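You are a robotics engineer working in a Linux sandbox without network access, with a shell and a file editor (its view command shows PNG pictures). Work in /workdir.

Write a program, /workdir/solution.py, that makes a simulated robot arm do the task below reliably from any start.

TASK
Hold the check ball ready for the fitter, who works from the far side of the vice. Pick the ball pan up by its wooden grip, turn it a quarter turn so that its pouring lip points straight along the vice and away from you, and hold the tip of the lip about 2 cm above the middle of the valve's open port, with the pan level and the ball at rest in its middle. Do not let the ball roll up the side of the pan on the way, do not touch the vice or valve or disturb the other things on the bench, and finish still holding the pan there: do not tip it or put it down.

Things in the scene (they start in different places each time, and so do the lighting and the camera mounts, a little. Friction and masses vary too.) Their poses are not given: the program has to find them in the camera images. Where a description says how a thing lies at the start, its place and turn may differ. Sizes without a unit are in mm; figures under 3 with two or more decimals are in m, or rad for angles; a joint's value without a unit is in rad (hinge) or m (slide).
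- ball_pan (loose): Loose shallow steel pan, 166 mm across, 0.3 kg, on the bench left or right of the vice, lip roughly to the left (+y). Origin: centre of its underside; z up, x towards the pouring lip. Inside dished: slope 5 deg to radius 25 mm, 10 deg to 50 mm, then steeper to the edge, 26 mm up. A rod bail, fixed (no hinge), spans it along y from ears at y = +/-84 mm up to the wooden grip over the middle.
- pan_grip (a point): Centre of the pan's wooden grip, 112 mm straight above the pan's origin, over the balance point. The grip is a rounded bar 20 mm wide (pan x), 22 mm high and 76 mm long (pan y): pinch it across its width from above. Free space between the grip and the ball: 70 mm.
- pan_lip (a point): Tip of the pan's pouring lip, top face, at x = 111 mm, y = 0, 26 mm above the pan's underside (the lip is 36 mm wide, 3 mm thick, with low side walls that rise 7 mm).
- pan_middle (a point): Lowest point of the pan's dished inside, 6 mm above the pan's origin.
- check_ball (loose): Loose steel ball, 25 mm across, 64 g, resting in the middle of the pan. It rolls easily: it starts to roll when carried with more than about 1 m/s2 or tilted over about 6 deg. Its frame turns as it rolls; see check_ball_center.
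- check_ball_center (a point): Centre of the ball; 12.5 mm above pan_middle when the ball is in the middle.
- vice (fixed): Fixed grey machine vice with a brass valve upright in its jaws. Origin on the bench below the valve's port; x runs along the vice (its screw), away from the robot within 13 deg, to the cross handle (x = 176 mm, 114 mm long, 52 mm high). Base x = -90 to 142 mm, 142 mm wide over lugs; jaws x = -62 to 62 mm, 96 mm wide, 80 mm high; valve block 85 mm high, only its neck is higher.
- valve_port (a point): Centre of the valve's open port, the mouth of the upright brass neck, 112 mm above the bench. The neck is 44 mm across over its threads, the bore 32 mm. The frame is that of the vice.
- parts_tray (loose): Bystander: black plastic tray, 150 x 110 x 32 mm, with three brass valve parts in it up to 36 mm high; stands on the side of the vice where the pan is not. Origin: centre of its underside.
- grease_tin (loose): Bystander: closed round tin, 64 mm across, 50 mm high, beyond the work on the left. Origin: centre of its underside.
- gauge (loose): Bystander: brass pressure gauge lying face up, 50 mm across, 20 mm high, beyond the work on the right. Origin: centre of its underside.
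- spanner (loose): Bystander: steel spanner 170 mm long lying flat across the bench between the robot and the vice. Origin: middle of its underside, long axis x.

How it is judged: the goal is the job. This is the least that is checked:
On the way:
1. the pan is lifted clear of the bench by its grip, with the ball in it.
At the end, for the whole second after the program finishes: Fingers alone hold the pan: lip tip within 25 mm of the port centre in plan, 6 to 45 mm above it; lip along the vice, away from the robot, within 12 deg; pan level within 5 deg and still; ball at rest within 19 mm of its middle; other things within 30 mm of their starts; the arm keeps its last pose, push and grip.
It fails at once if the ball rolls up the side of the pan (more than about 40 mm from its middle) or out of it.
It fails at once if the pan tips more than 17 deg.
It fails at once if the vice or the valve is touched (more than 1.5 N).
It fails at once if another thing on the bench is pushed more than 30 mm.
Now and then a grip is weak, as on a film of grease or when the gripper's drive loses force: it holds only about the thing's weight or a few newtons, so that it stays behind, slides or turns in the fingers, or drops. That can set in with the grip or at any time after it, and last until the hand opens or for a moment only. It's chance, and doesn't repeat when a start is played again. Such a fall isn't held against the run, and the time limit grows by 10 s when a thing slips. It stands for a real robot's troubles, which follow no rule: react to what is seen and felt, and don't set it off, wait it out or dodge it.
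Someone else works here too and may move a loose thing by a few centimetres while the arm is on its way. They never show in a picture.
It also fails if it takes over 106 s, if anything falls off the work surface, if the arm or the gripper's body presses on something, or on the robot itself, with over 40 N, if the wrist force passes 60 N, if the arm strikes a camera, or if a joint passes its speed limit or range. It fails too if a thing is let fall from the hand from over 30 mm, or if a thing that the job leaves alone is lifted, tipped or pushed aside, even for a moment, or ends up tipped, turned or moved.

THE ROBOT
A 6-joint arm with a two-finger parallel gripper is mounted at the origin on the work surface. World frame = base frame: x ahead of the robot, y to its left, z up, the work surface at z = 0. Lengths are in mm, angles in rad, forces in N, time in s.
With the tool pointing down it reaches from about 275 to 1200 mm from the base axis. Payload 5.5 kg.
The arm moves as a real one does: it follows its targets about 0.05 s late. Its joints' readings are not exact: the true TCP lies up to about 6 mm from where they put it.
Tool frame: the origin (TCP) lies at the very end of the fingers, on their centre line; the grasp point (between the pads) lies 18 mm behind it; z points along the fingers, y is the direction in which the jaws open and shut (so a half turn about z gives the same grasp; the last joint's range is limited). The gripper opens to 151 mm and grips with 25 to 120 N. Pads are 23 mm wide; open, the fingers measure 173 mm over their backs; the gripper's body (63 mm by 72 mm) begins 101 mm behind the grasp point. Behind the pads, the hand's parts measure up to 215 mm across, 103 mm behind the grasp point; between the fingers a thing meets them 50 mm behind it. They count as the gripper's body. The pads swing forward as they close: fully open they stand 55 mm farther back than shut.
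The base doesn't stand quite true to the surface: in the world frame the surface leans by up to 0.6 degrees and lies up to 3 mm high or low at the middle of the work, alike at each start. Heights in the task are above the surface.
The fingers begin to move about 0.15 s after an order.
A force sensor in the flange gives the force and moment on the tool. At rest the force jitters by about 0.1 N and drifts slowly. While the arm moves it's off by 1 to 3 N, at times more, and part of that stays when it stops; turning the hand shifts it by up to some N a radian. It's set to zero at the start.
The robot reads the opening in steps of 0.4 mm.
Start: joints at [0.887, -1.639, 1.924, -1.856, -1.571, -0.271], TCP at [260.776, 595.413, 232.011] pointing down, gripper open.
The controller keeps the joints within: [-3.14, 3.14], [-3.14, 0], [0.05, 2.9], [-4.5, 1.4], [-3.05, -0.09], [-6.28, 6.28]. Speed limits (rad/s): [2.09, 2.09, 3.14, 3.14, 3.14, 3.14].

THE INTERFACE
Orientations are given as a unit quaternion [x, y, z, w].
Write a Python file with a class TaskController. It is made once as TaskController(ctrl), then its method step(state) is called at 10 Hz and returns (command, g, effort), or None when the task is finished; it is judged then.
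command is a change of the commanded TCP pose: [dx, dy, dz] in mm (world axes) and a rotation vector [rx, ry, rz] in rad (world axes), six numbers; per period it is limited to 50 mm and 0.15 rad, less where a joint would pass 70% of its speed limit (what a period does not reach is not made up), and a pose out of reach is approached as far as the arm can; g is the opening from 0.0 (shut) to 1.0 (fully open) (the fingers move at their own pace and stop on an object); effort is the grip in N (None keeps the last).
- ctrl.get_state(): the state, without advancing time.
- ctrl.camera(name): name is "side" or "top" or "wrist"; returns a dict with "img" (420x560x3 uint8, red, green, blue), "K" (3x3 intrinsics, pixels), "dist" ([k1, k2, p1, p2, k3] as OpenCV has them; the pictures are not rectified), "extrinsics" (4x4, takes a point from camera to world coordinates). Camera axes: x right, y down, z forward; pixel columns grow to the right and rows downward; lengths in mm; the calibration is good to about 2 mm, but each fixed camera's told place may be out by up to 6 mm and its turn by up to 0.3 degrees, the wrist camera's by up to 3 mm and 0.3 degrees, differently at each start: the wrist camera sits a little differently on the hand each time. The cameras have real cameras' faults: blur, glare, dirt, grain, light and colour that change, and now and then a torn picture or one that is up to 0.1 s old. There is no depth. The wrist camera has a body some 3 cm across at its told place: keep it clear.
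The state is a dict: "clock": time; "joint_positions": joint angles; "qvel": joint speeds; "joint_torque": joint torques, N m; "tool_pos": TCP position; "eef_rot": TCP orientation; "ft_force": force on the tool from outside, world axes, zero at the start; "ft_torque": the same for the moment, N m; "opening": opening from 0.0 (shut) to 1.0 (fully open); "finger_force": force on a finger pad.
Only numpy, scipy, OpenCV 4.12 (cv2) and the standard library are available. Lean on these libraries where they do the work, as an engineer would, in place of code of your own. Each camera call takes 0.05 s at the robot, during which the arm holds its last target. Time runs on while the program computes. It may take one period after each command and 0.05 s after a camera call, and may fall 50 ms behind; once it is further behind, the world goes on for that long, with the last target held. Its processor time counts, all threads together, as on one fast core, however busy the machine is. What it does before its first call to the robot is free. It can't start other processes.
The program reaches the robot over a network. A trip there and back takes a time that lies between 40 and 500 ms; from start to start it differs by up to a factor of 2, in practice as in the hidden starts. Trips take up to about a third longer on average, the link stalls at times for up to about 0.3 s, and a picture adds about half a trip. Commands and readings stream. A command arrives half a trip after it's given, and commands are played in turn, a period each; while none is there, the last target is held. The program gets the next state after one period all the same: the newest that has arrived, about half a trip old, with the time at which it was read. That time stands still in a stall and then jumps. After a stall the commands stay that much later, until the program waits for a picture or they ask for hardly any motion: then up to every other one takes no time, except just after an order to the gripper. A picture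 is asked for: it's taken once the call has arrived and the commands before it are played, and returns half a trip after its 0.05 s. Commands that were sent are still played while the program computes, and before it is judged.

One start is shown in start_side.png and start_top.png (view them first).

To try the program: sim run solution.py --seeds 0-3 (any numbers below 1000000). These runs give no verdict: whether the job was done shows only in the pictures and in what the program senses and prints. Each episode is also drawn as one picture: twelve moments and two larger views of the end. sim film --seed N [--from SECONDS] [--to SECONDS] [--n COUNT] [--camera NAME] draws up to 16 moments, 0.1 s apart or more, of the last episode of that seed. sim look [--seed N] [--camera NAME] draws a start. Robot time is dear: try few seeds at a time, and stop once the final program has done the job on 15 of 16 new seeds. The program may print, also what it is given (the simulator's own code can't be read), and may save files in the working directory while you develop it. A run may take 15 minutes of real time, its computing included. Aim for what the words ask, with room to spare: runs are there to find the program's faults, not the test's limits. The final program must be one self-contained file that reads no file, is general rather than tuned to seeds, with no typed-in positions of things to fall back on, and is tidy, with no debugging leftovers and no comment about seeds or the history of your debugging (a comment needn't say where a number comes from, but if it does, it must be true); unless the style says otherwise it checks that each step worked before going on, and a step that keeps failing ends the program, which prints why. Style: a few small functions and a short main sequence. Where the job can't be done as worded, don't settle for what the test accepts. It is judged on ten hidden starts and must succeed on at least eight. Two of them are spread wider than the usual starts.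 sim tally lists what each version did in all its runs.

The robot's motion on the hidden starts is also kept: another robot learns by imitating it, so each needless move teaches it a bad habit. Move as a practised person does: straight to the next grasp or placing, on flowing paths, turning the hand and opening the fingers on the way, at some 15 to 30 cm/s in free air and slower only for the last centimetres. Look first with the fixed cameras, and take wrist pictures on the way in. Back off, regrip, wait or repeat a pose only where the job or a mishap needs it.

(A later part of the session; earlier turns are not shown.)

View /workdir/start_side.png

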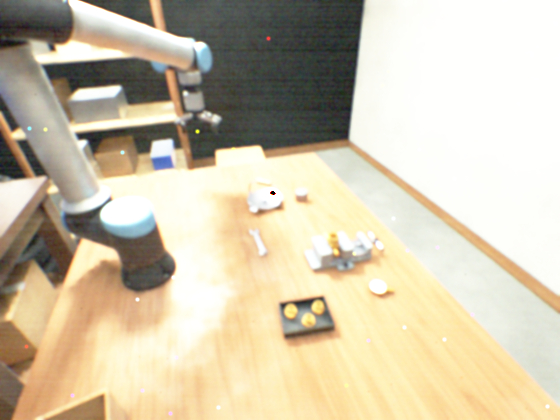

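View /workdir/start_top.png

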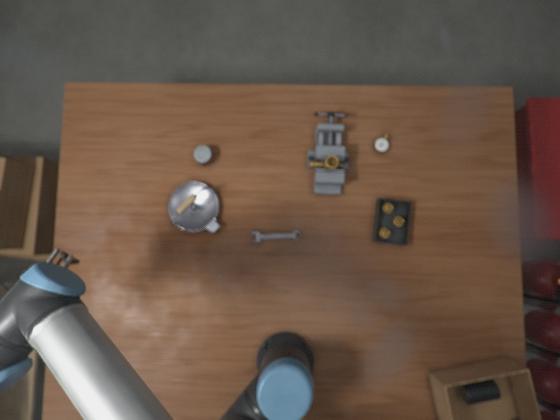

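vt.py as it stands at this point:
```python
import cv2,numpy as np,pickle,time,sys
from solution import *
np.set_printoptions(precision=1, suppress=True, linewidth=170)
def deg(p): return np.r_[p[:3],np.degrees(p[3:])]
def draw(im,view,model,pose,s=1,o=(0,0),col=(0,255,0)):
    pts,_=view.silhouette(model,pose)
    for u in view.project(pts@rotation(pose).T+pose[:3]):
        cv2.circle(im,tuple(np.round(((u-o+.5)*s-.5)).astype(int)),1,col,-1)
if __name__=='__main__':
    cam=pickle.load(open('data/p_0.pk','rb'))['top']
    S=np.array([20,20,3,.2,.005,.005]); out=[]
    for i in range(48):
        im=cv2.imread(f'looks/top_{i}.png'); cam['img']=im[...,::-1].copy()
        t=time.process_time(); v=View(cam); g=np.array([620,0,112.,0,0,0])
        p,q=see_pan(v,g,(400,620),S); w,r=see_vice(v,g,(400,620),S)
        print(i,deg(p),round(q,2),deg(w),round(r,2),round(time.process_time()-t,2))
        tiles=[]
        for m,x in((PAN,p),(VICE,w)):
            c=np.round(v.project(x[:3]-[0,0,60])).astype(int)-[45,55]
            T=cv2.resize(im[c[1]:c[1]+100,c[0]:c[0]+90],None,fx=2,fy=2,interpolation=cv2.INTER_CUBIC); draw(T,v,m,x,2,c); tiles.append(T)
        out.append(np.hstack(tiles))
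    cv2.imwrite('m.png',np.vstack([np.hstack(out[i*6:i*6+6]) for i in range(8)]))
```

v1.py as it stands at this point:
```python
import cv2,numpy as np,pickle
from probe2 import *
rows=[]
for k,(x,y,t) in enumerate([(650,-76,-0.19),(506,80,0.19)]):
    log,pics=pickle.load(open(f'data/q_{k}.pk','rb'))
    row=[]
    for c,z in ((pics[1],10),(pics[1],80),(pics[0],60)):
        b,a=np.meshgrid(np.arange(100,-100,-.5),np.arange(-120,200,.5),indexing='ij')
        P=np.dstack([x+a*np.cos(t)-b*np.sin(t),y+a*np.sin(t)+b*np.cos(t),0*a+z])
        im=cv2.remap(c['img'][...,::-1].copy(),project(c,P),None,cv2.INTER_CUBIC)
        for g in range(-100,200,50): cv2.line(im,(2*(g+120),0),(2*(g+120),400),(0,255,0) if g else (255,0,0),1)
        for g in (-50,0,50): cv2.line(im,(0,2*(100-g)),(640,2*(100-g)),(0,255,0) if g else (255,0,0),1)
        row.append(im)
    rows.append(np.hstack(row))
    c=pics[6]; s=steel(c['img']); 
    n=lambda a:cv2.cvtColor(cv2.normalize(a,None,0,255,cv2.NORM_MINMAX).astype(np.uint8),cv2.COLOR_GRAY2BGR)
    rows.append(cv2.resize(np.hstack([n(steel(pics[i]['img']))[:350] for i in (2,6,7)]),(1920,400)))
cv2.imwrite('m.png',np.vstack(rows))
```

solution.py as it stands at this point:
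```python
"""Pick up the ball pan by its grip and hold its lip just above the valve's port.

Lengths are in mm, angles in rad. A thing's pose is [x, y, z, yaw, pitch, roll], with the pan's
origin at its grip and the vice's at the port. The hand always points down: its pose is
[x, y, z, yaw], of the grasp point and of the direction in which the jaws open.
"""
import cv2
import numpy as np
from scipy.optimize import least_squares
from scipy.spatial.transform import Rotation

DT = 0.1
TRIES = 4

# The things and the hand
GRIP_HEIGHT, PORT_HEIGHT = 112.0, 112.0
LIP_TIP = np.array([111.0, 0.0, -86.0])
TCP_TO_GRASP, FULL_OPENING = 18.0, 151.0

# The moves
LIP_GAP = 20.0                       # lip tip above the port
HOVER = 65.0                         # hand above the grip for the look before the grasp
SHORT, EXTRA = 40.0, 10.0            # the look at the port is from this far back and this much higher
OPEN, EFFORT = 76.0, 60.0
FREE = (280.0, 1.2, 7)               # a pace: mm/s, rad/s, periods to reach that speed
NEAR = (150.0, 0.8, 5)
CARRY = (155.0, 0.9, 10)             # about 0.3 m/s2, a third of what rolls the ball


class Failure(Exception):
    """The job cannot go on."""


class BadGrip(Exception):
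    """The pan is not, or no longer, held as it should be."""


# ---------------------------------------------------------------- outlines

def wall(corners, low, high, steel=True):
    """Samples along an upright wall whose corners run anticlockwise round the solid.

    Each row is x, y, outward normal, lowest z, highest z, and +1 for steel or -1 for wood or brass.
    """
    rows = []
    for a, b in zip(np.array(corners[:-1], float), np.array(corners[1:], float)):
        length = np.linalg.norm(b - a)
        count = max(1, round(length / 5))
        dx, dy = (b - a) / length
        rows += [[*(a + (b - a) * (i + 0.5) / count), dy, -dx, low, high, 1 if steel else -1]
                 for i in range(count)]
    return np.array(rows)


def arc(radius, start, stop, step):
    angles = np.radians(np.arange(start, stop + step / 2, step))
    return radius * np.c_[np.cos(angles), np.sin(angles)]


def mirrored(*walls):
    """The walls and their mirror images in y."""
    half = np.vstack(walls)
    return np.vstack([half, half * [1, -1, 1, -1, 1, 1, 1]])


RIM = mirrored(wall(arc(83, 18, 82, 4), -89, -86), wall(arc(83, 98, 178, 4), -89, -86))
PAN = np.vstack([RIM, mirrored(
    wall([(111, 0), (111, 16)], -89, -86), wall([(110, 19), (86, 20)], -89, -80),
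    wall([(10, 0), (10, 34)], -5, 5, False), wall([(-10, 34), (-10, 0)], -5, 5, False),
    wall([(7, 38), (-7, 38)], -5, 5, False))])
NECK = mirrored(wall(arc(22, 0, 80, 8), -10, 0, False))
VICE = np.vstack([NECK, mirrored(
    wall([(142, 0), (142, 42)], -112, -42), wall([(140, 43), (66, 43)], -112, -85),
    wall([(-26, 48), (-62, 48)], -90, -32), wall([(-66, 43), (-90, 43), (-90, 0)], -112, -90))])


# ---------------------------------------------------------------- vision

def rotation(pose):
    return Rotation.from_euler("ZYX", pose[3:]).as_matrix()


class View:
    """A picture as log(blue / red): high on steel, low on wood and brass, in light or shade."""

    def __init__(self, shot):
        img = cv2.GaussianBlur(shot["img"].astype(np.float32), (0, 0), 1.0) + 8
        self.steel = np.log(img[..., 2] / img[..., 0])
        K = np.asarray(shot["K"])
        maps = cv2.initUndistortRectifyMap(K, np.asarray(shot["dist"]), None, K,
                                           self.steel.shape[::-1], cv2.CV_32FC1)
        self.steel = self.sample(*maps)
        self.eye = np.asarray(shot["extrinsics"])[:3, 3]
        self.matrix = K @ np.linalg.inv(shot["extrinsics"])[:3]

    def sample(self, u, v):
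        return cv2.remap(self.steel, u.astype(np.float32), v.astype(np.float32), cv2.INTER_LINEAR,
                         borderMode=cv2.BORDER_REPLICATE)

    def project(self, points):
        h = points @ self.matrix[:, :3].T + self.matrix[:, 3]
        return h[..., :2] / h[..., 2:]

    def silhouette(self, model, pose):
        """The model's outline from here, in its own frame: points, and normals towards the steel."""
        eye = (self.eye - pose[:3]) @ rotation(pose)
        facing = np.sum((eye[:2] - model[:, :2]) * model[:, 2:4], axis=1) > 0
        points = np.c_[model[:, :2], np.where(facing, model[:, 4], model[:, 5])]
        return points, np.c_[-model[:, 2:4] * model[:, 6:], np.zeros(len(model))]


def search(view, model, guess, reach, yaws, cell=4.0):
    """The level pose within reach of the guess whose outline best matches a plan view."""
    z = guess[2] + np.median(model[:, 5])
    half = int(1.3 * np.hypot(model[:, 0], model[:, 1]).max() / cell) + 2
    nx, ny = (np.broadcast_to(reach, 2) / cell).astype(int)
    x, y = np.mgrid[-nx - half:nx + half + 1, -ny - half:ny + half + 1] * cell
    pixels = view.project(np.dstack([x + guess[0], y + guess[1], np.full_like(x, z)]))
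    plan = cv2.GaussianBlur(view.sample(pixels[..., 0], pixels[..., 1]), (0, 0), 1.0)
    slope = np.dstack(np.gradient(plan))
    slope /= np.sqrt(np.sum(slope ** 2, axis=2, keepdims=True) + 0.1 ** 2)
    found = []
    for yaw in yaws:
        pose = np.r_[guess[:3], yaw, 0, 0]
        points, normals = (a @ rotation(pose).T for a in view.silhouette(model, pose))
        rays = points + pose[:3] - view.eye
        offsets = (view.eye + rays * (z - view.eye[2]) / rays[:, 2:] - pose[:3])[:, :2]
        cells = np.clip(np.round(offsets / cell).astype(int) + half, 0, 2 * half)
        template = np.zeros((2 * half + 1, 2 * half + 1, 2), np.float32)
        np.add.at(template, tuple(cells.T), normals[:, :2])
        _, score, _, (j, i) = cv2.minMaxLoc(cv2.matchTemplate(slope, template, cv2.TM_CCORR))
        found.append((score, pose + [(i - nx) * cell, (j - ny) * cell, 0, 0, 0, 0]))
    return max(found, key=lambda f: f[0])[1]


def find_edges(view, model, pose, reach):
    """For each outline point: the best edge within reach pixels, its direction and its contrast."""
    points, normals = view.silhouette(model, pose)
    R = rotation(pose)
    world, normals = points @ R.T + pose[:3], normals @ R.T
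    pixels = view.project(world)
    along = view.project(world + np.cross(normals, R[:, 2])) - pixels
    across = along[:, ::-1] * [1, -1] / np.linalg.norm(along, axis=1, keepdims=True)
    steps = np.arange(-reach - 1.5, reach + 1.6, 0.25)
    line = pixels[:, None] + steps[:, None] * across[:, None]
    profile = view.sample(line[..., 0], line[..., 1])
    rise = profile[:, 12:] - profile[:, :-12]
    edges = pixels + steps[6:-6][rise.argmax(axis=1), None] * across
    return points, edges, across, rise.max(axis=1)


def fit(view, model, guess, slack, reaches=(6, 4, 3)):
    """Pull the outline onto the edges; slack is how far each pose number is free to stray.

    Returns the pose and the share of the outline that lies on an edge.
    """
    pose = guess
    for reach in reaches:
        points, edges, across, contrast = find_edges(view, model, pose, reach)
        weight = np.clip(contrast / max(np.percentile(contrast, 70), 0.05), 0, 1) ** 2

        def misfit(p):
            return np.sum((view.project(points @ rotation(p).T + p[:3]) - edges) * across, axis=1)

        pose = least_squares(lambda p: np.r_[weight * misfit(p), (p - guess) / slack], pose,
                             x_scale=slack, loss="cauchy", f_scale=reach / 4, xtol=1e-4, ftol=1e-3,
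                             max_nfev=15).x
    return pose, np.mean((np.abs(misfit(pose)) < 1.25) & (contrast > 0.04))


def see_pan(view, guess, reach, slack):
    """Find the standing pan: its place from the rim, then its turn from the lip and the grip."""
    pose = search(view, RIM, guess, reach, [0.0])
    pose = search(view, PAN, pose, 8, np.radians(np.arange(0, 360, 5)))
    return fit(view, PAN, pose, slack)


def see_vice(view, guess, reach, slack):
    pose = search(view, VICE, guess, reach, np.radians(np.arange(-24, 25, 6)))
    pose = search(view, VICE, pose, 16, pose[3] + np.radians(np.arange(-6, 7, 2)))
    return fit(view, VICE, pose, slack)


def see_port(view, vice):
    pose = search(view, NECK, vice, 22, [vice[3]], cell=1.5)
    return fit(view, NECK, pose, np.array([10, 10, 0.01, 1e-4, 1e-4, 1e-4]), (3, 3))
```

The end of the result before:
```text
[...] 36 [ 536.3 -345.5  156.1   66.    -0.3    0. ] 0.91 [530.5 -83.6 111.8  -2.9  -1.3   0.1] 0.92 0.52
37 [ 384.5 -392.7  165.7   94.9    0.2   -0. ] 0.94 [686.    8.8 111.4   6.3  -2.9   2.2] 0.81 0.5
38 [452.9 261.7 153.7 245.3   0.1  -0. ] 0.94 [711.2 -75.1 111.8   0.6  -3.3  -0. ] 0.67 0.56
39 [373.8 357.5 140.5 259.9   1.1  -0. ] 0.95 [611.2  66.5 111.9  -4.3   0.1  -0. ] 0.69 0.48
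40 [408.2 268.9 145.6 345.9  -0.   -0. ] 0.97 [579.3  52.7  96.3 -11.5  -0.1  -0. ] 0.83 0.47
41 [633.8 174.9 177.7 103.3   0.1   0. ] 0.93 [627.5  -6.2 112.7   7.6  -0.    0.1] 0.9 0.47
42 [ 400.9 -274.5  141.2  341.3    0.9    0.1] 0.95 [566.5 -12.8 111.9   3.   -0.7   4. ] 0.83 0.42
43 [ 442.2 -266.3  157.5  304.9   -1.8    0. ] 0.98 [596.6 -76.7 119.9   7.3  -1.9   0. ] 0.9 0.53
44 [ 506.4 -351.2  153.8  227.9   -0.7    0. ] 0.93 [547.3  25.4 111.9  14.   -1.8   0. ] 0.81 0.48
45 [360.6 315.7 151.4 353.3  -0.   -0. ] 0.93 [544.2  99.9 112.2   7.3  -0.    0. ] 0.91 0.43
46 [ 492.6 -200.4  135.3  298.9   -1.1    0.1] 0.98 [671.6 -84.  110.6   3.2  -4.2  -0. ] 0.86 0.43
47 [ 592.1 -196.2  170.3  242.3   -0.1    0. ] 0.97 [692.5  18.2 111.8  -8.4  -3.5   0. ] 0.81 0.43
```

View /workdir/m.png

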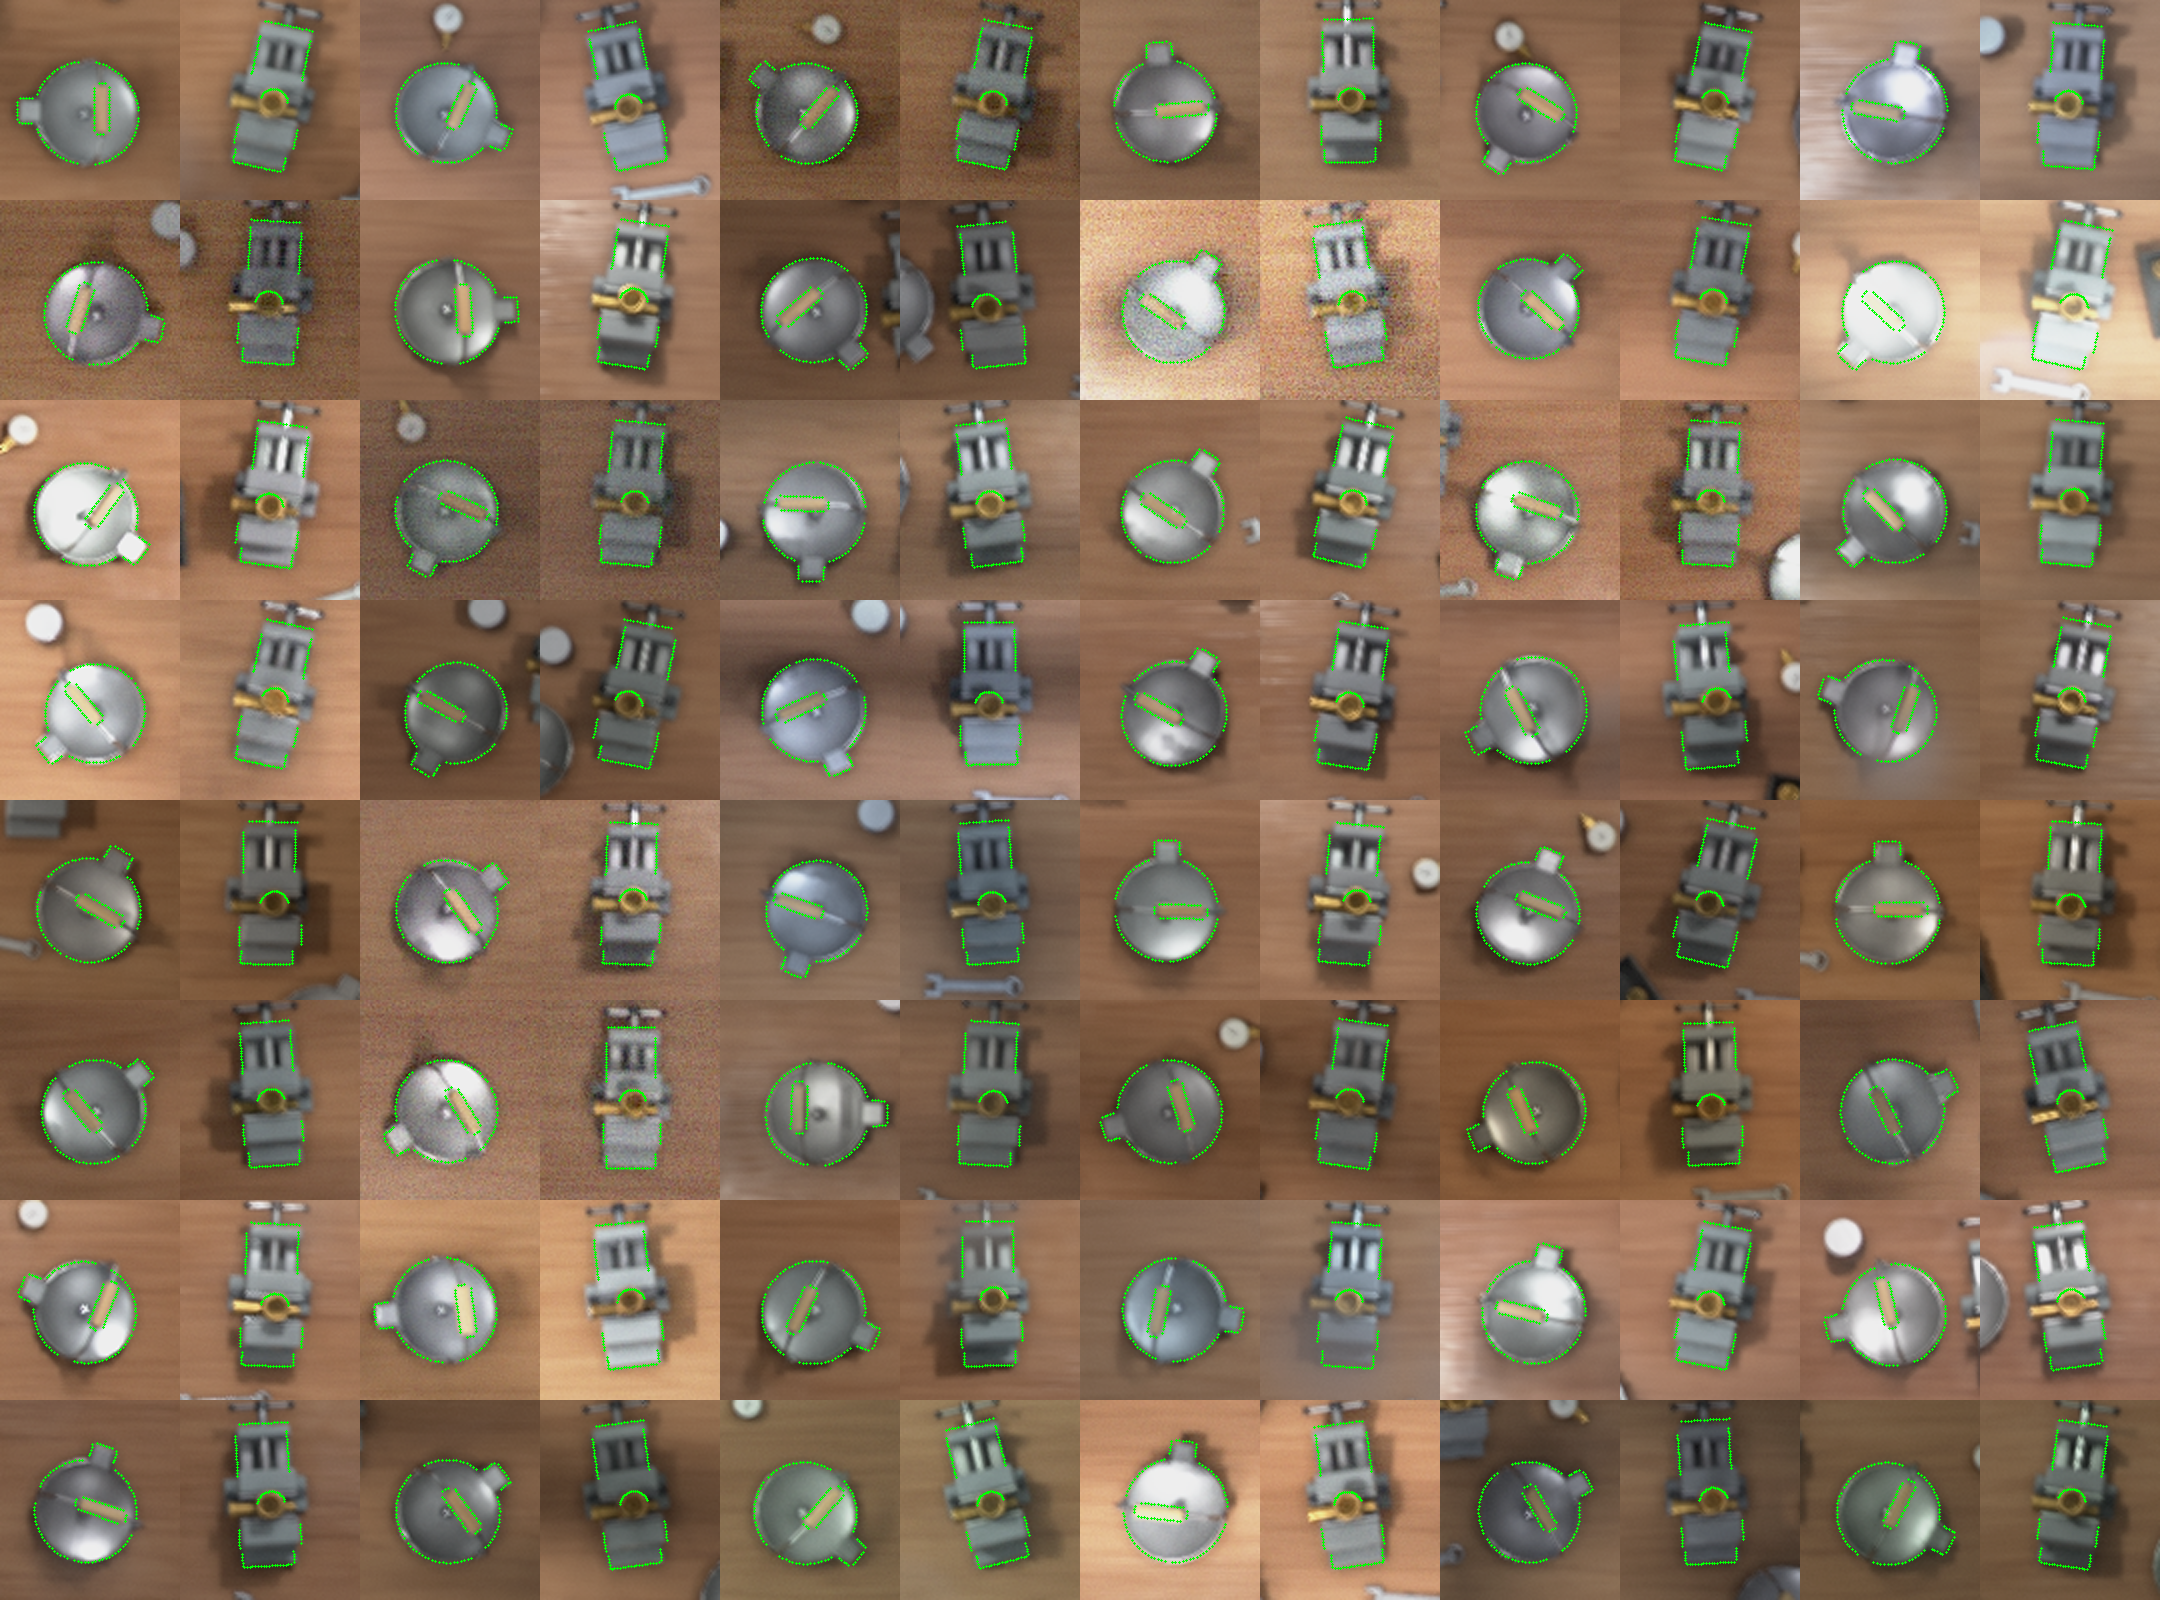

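```bash
cd /workdir; python3 - <<'E'
s=open('solution.py').read()
a=s.index('    pose = guess\n    for reach'); b=s.index('def see_pan')
s=s[:a]+'''    stray = np.zeros(6)
    for reach in reaches:
        points, edges, across, contrast = find_edges(view, model, guess + slack * stray, reach)
        weight = np.clip(contrast / max(np.percentile(contrast, 70), 0.05), 0, 1)

        def misfit(stray):
            pose = guess + slack * stray
            return np.sum((view.project(points @ rotation(pose).T + pose[:3]) - edges) * across, axis=1)

        soft = reach / 3
        stray = least_squares(lambda s: np.r_[weight * soft * np.arctan(misfit(s) / soft), s], stray,
                              method="lm", ftol=1e-3, max_nfev=80).x
    return guess + slack * stray, np.mean((np.abs(misfit(stray)) < 1.5) & (contrast > 0.04))


'''+s[b:]
s=s.replace("[10, 10, 0.01, 1e-4, 1e-4, 1e-4]","[10, 10, 0, 0, 0, 0]")
open('solution.py','w').write(s)
E
cat > vw.py <<'E'
from vt import *
import solution as S
out=[]
for k in (0,1):
    log,pics=pickle.load(open(f'data/q_{k}.pk','rb'))
    v=View(pics[0]); g=np.array([620,0,112.,0,0,0]); F=np.array([20,20,0,.2,0,0])
    p,q=see_pan(v,g,(400,620),F); w,r=see_vice(v,g,(400,620),F); print('top',deg(p),q,deg(w),r)
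    for i in range(2,8):
        c=pics[i]; t=time.process_time(); v=View(c); im=c['img'][...,::-1].copy()
        im=cv2.resize(cv2.undistort(im,c['K'],np.array(c['dist']))[50:310,80:480],None,fx=1.6,fy=1.6,interpolation=cv2.INTER_CUBIC)
        h=c['p']+[0,0,18,0]
        if i<4: p,q=see_pan(v,p,80,np.array([10,10,10,.2,.005,.005])); off=np.round((p[3]-h[3])/np.pi)*np.pi
        else: p,q=fit(v,PAN,np.r_[h[:3],h[3]+off,0,0],np.array([6,6,6,.05,.06,.06]),(14,8,4,3))
        rel=np.r_[Rotation.from_euler('z',-h[3]).apply(p[:3]-h[:3]),p[3]-h[3]-off,p[4:]]
        print(i,deg(p),deg(rel),round(q,2),round(time.process_time()-t,3)); draw(im,v,PAN,p,1.6,(80,50))
        if i==6:
            w2,r=see_port(v,w); print('  port',deg(w2),r); draw(im,v,NECK,w2,1.6,(80,50),(255,0,0))
        out.append(im)
cv2.imwrite('m.png',np.vstack([np.hstack(out[i*3:i*3+3]) for i in range(4)]))
E
OMP_NUM_THREADS=1 python3 vw.py
```

View /workdir/m.png

```text
top [ 483.5 -304.2  112.    87.9    0.     0. ] 0.6885245901639344 [649.6 -77.3 112.  -12.9   0.    0. ] 0.8055555555555556
2 [ 482.5 -304.6  128.2   88.3    0.4   -0. ] [ -0.5  -0.5 -59.8   3.3   0.4  -0. ] 0.83 0.207
3 [ 482.3 -304.3  125.1   88.     0.4   -0. ] [-0.3 -0.3 13.1  3.   0.4 -0. ] 0.68 0.244
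4 [ 482.7 -303.8  124.1   86.2    0.6   -0. ] [ 0.2 -0.7 12.1  1.2  0.6 -0. ] 0.64 0.069
5 [ 482.4 -303.6  243.    86.2    0.5   -0. ] [ 0.5 -0.4 11.   1.2  0.5 -0. ] 0.59 0.067
6 [496.  -46.3 243.2  -9.9   0.   -0.1] [-0.9 -0.2 11.2  1.1  0.  -0.1] 0.55 0.066
  port [645.1 -70.  112.  -12.9   0.    0. ] 0.9
7 [540.1 -53.7 232.4 -10.1   0.1  -0.9] [-1.2  0.9 10.4  0.9  0.1 -0.9] 0.6 0.074
top [ 539.6 -289.5  112.   244.     0.     0. ] 0.819672131147541 [503.1  81.6 112.   12.9   0.    0. ] 0.8148148148148148
2 [ 549.6 -297.9  127.3  244.4   -0.2    0.1] [ -2.1  -9.4 -60.7  -0.6  -0.2   0.1] 0.83 0.221
3 [ 549.4 -298.1  122.9  245.    -0.     0.1] [-2.4 -9.3 10.9 -0.  -0.   0.1] 0.61 0.229
4 [ 544.7 -296.3  120.6  246.1    0.2    3.5] [-2.8 -4.3  8.6  1.1  0.2  3.5] 0.66 0.082
5 [ 544.3 -295.9  239.1  246.2    0.     3.7] [-2.5 -3.7  7.1  1.2  0.   3.7] 0.65 0.079
6 [352.7  59.8 241.8 370.6  -0.1   0.6] [-1.6 -9.5  9.8 -0.4 -0.1  0.6] 0.57 0.065
  port [515.1  82.2 112.   12.9   0.    0. ] 0.85
7 [397.6  65.7 229.3 371.5   0.1   2.6] [-1.9 -6.6  7.3  0.5  0.1  2.6] 0.54 0.07
```

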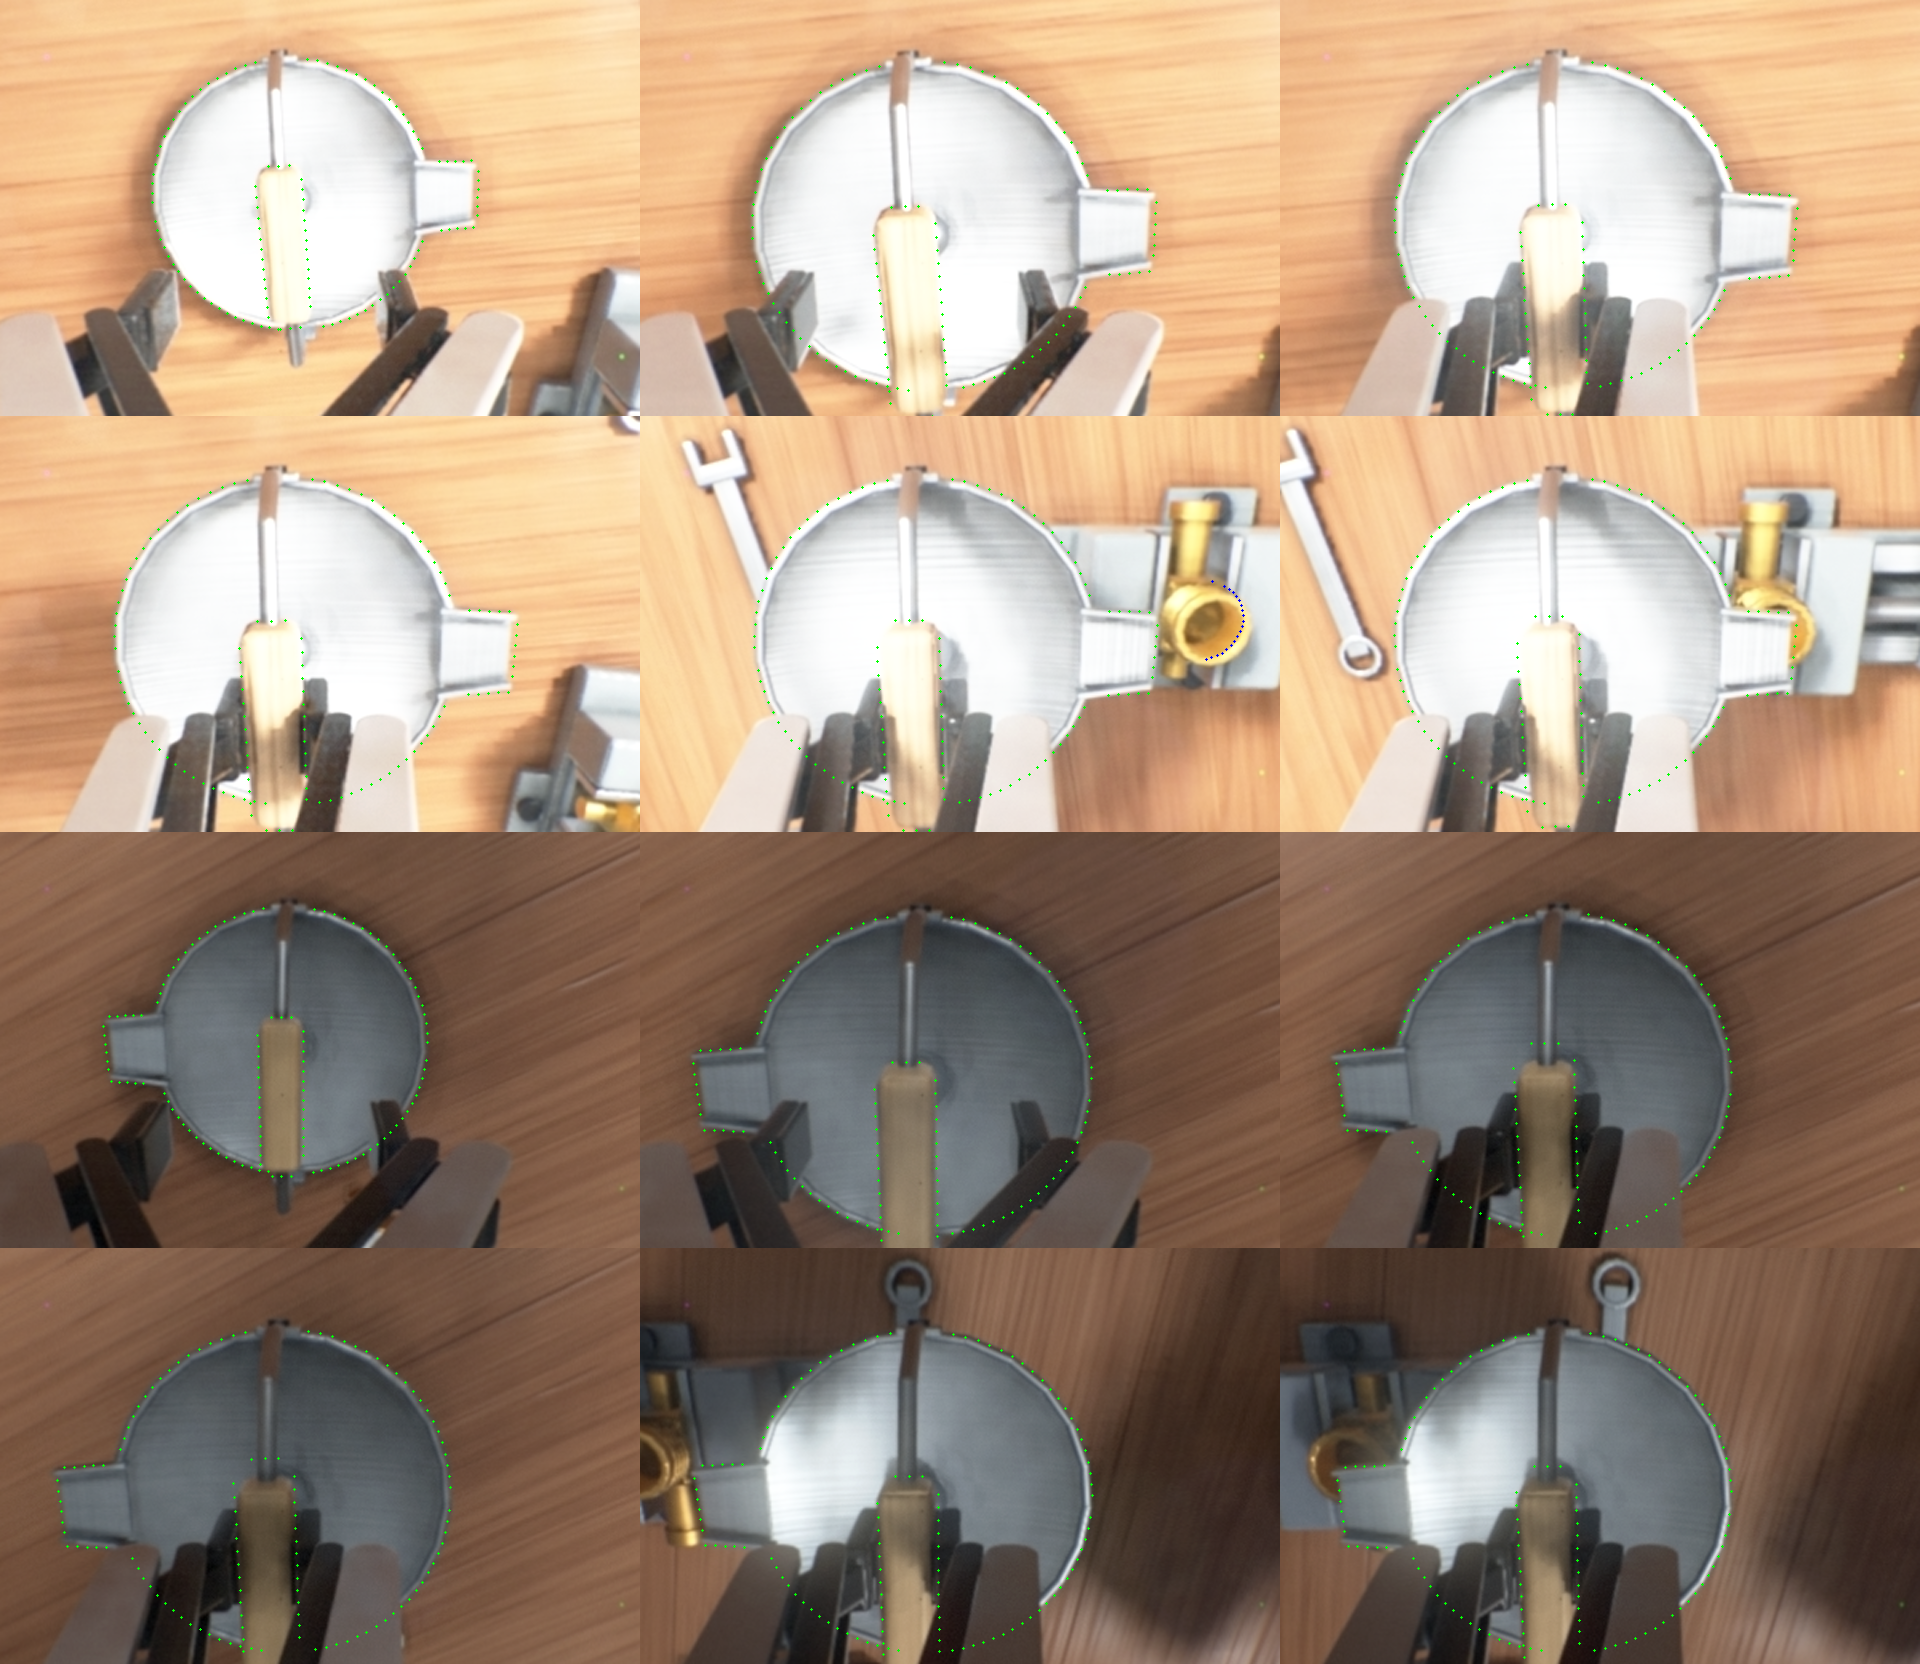

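```bash
cd /workdir; python3 - <<'E'
s=open('solution.py').read()
s=s.replace("def wall(corners, low, high, steel=True):","def wall(corners, low, high, steel=True, spacing=5.0):").replace("round(length / 5)","round(length / spacing)")
s=s.replace("arc(83, 18","arc(86, 18").replace("arc(83, 98","arc(86, 98")
s=s.replace("wall([(7, 38), (-7, 38)], -5, 5, False)","wall([(8, 38), (-8, 38)], -8, 8, False, 2.0)")
s=s.replace("wall([(111, 0), (111, 16)], -89, -86), wall([(110, 19), (86, 20)], -89, -80)","wall([(112, 0), (112, 16)], -89, -86), wall([(110, 19), (88, 21)], -89, -80)")
s=s.replace("""        self.steel = np.log(img[..., 2] / img[..., 0])
""","""        ratio = np.log(img[..., 2] / img[..., 0])
        self.steel = np.maximum(ratio, np.percentile(ratio[::4, ::4], 10))
""")
s+='''

def look(ctrl, camera, find, least, what):
    """Take pictures until find(view) gives a pose that at least this share of its outline bears out."""
    for _ in range(TRIES):
        pose, share = find(View(ctrl.camera(camera)))
        if share >= least:
            return pose
    raise Failure(f"the {camera} camera does not show {what}")
'''
open('solution.py','w').write(s)
E
OMP_NUM_THREADS=1 python3 vw.py; cp m.png m0.png;  OMP_NUM_THREADS=1 python3 vt.py | awk '{printf "%s | ", $0; if (NR%2==0) print ""}' | tr -s ' '
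```

View /workdir/m0.png

```text
top [ 482.6 -305.4  112.    87.8    0.     0. ] 1.0 [650.1 -77.1 112.  -12.9   0.    0. ] 0.7962962962962963
2 [ 485.6 -305.7  115.8   88.4    0.2   -0. ] [ -1.4  -3.7 -72.2   3.4   0.2  -0. ] 0.86 0.166
3 [ 485.5 -305.3  115.3   88.2    0.3   -0. ] [-1.  -3.6  3.3  3.2  0.3 -0. ] 0.81 0.161
4 [ 486.3 -305.2  114.8   86.5    0.2    0.3] [-0.9 -4.4  2.8  1.5  0.2  0.3] 0.69 0.053
5 [ 486.1 -305.1  233.5   86.5    0.     0.3] [-0.8 -4.2  1.5  1.5  0.   0.3] 0.67 0.044
6 [494.6 -50.  233.4 -10.2  -0.    0.3] [-1.5 -4.2  1.4  0.8 -0.   0.3] 0.58 0.048
  port [649.  -76.5 112.  -12.9   0.    0. ] 0.9
7 [538.6 -58.4 223.1 -10.2  -0.    0.2] [-1.7 -4.   1.1  0.8 -0.   0.2] 0.63 0.052
top [ 541.1 -290.9  112.   243.5    0.     0. ] 0.9923076923076923 [503.2  81.8 112.   12.9   0.    0. ] 0.8240740740740741
2 [ 552.5 -300.2  115.2  244.3   -0.1    0.1] [ -3.  -13.  -72.8  -0.7  -0.1   0.1] 0.95 0.16
3 [ 552.5 -300.3  114.6  244.4   -0.1   -0. ] [ -3.1 -13.1   2.6  -0.6  -0.1  -0. ] 0.78 0.155
4 [ 552.3 -300.6  114.6  245.2   -0.1    0.2] [ -3.4 -12.9   2.6   0.2  -0.1   0.2] 0.72 0.051
5 [ 552.3 -300.4  232.9  245.2   -0.2    0. ] [ -3.2 -12.9   0.9   0.2  -0.2   0. ] 0.68 0.062
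6 [352.7  64.9 234.9 370.4  -0.3  -0.7] [ -2.7 -14.4   2.9  -0.6  -0.3  -0.7] 0.55 0.051
  port [515.1  82.2 112.   12.9   0.    0. ] 1.0
7 [397.1  73.1 223.3 370.9  -0.2  -0.3] [ -2.8 -14.    1.3  -0.1  -0.2  -0.3] 0.58 0.049
0 [ 482.2 -304.2 115.9 87.9 0.2 -0.1] 0.99 [650.1 -77.1 112.2 -12.8 -0. 0. ] 0.81 0.33 | 1 [ 551.4 -298.2 109.6 244.1 -0.1 0. ] 0.98 [509. 67.3 111.6 12.4 -0. 0. ] 0.94 0.31 | 
2 [ 523.5 -246.9 110. 49. -0.1 0. ] 0.99 [608.1 -9.3 110.6 -11.5 -0.2 -0. ] 0.81 0.34 | 3 [ 423.3 -324.9 112.3 4.3 -0.1 -0.1] 0.96 [666.2 -19. 110.8 0.6 -0.1 0. ] 0.83 0.3 | 
4 [ 608.3 -309.8 109.9 147.3 0.2 -0. ] 1.0 [634.6 -85.1 110.4 -12.4 -0.1 -0.1] 0.88 0.3 | 5 [410.9 370.3 114. 349.8 -0.1 0. ] 0.97 [607.7 115.1 111. -4.7 -0. 0. ] 0.93 0.29 | 
6 [513.3 350.6 113.4 254.4 0. 0.1] 1.0 [563.6 70.4 111.7 -3.8 -0.1 -0. ] 0.91 0.29 | 7 [ 421.8 -334.1 115.2 271.2 -0.2 -0.1] 1.0 [708.9 -55.4 111.3 -9.6 -0.1 -0.1] 0.82 0.3 | 
8 [524. 371.4 115. 220.9 0.3 -0. ] 0.92 [510.6 186.6 111.5 5.4 -0.1 -0. ] 0.89 0.3 | 9 [408.9 253.8 110.3 324.4 -0.1 -0.1] 0.98 [612.4 -4.7 110.7 8.6 -0.1 0. ] 0.85 0.3 | 
10 [ 413.4 -303.9 109.2 316.1 -0.3 0.1] 0.92 [611.1 -69.6 110.7 -10.9 -0.1 0.1] 0.84 0.3 | 11 [431. 240.6 110.2 137.5 0.1 0. ] 0.89 [479.8 -90.3 111.7 -12.8 0. -0. ] 0.91 0.38 | 
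12 [ 574.7 -351.6 116. 232. -0. 0.1] 0.97 [517.3 89.7 111.5 -10.2 -0.1 -0. ] 0.81 0.48 | 13 [ 545.3 -357.7 112.5 153.6 0.3 0.1] 0.94 [609.2 -55.7 110.5 -5.3 -0.1 0.1] 0.82 0.43 | 
14 [628. 281. 114.7 177.9 0.2 -0. ] 1.0 [586.6 55.3 110.8 6.4 -0.1 0. ] 0.84 0.37 | 15 [425.9 231. 110.7 326.2 0.1 -0. ] 1.0 [587.3 -46.5 110.5 -12.9 -0.2 -0. ] 0.91 0.41 | 
16 [ 525.8 -176.3 112.7 161.2 -0.1 0. ] 0.96 [642.1 6.5 110.5 -3.4 -0.1 -0. ] 0.86 0.42 | 17 [471. 218.9 114.2 133.5 0.3 -0.1] 0.98 [648.4 -43.2 111.4 -5.7 -0.1 0. ] 0.79 0.45 | 
18 [646. 244.3 110.2 129.8 0.2 0. ] 0.95 [714.8 -83.4 110.6 -12.6 -0.1 0. ] 0.91 0.45 | 19 [538.5 338.7 110.4 151.3 -0.1 -0. ] 0.97 [600.1 150. 110.3 -11.5 -0.2 0. ] 0.86 0.44 | 
20 [537.2 329.5 113.6 204.4 0.3 -0. ] 0.95 [542.3 60.5 110.6 1.1 -0.1 -0. ] 0.85 0.45 | 21 [473.8 352.1 115.9 330.3 0.2 0. ] 1.0 [553.7 59.8 111.7 -9.2 -0. -0.1] 0.91 0.46 | 
22 [375.6 256.7 114.5 118.9 0.1 0.1] 0.97 [ 654.4 -181.5 113.2 4.4 0.1 0. ] 0.89 0.42 | 23 [ 434.9 -383.8 111.1 68.4 -0.2 -0. ] 0.94 [706.1 -4.6 111.1 -11.2 -0.1 0.1] 0.79 0.49 | 
24 [ 391.4 -199.1 112.6 329.5 -0.2 -0.1] 0.98 [ 601.3 -112.6 110.5 -2.9 -0.2 0. ] 0.82 0.5 | 25 [ 396.1 -297.9 110.8 304.4 -0. 0.1] 1.0 [676.2 -54.7 111. -2.8 -0. 0.1] 0.81 0.41 | 
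26 [577.6 389.4 111.3 160.7 0.3 0. ] 0.92 [551.8 -25.9 110.6 3.8 -0.1 0. ] 0.96 0.44 | 27 [ 355.8 -268.5 111.2 -2. 0. 0.1] 0.98 [ 663. -168.8 109.5 -6.5 -0.1 -0.1] 0.81 0.47 | 
28 [ 554.3 -232.5 114.2 337.6 -0. -0. ] 1.0 [559.5 120.4 110.3 -13.2 -0.1 0. ] 0.94 0.46 | 29 [ 429.2 -235. 116.2 -0. -0.1 -0.1] 0.89 [507.8 13.6 111.7 -4. -0.2 -0. ] 0.81 0.47 | 
30 [419.2 262.2 113.3 309.4 0.1 0. ] 1.0 [687.1 21.7 110.8 4.1 -0.2 0.1] 0.82 0.46 | 31 [ 402.4 -313.9 110.6 120.2 -0.2 -0. ] 0.91 [691.1 -19.4 111. -1.2 -0.1 0. ] 0.68 0.51 | 
32 [546.5 381.3 115.9 269.4 -0.1 0.1] 0.95 [602.2 -38.4 110.9 -2.5 -0.2 0.1] 0.8 0.48 | 33 [ 541.5 -260.1 115.9 104.6 0.3 -0.1] 0.99 [687.4 48.9 112.5 -9.4 -0.2 -0. ] 0.82 0.47 | 
34 [434.3 295.4 109.4 114.5 -0.1 0. ] 1.0 [507.7 44.7 110.4 1.9 -0.2 0. ] 0.91 0.39 | 35 [418.7 174.6 113.1 296.8 -0.1 0. ] 0.98 [632.7 -3.1 113.6 11.4 0. 0. ] 0.94 0.36 | 
36 [ 540.9 -359.6 112.8 65.6 -0.2 0. ] 0.94 [531.9 -83.6 110.9 -3. -0.1 0.1] 0.94 0.44 | 37 [ 383.6 -411.9 114.2 95.2 0.1 0. ] 0.94 [689.6 11.2 110.7 7.4 -0.1 0.1] 0.85 0.43 | 
38 [454.8 270.1 112. 245.2 0. -0. ] 1.0 [715.5 -75.1 110.3 0.4 -0.2 -0. ] 0.81 0.44 | 39 [373.1 367.2 110.1 259.7 0.1 -0. ] 0.98 [611.2 67.2 111.8 -4.5 0.1 -0. ] 0.78 0.44 | 
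40 [408.5 276.4 111.5 345.6 -0.1 -0.1] 0.97 [578.2 52.8 111. -11.5 -0.1 -0. ] 0.91 0.43 | 41 [647.4 183.4 115.4 103.9 0.1 0. ] 0.93 [627.8 -6.2 112.5 7.5 0. 0.1] 0.94 0.33 | 
42 [ 400.4 -282.3 111.1 341.7 0.2 0.1] 0.97 [567.4 -9.7 111.8 2.3 -0.1 0.1] 0.82 0.32 | 43 [ 444.4 -279.2 113.9 304.9 -0.3 0.1] 1.0 [600.4 -76.5 112.9 7.5 -0.1 0.1] 0.91 0.34 | 
44 [ 509.4 -365.5 112.1 228. -0.1 0. ] 0.98 [549.4 26. 110.7 14.2 -0.2 0. ] 0.87 0.33 | 45 [359.4 325.7 112.3 352.9 -0.1 -0.1] 0.91 [544.6 100.6 112.3 7.4 0. -0. ] 0.94 0.32 | 
46 [ 494.6 -206.5 110.6 298.9 -0.2 0.2] 0.99 [676.7 -83.9 109.8 2.9 -0.2 -0. ] 0.95 0.32 | 47 [ 600.6 -206.9 115.2 242.3 -0.1 0.1] 1.0 [697.2 18. 110.9 -7.9 -0.2 0. ] 0.82 0.32 |
```

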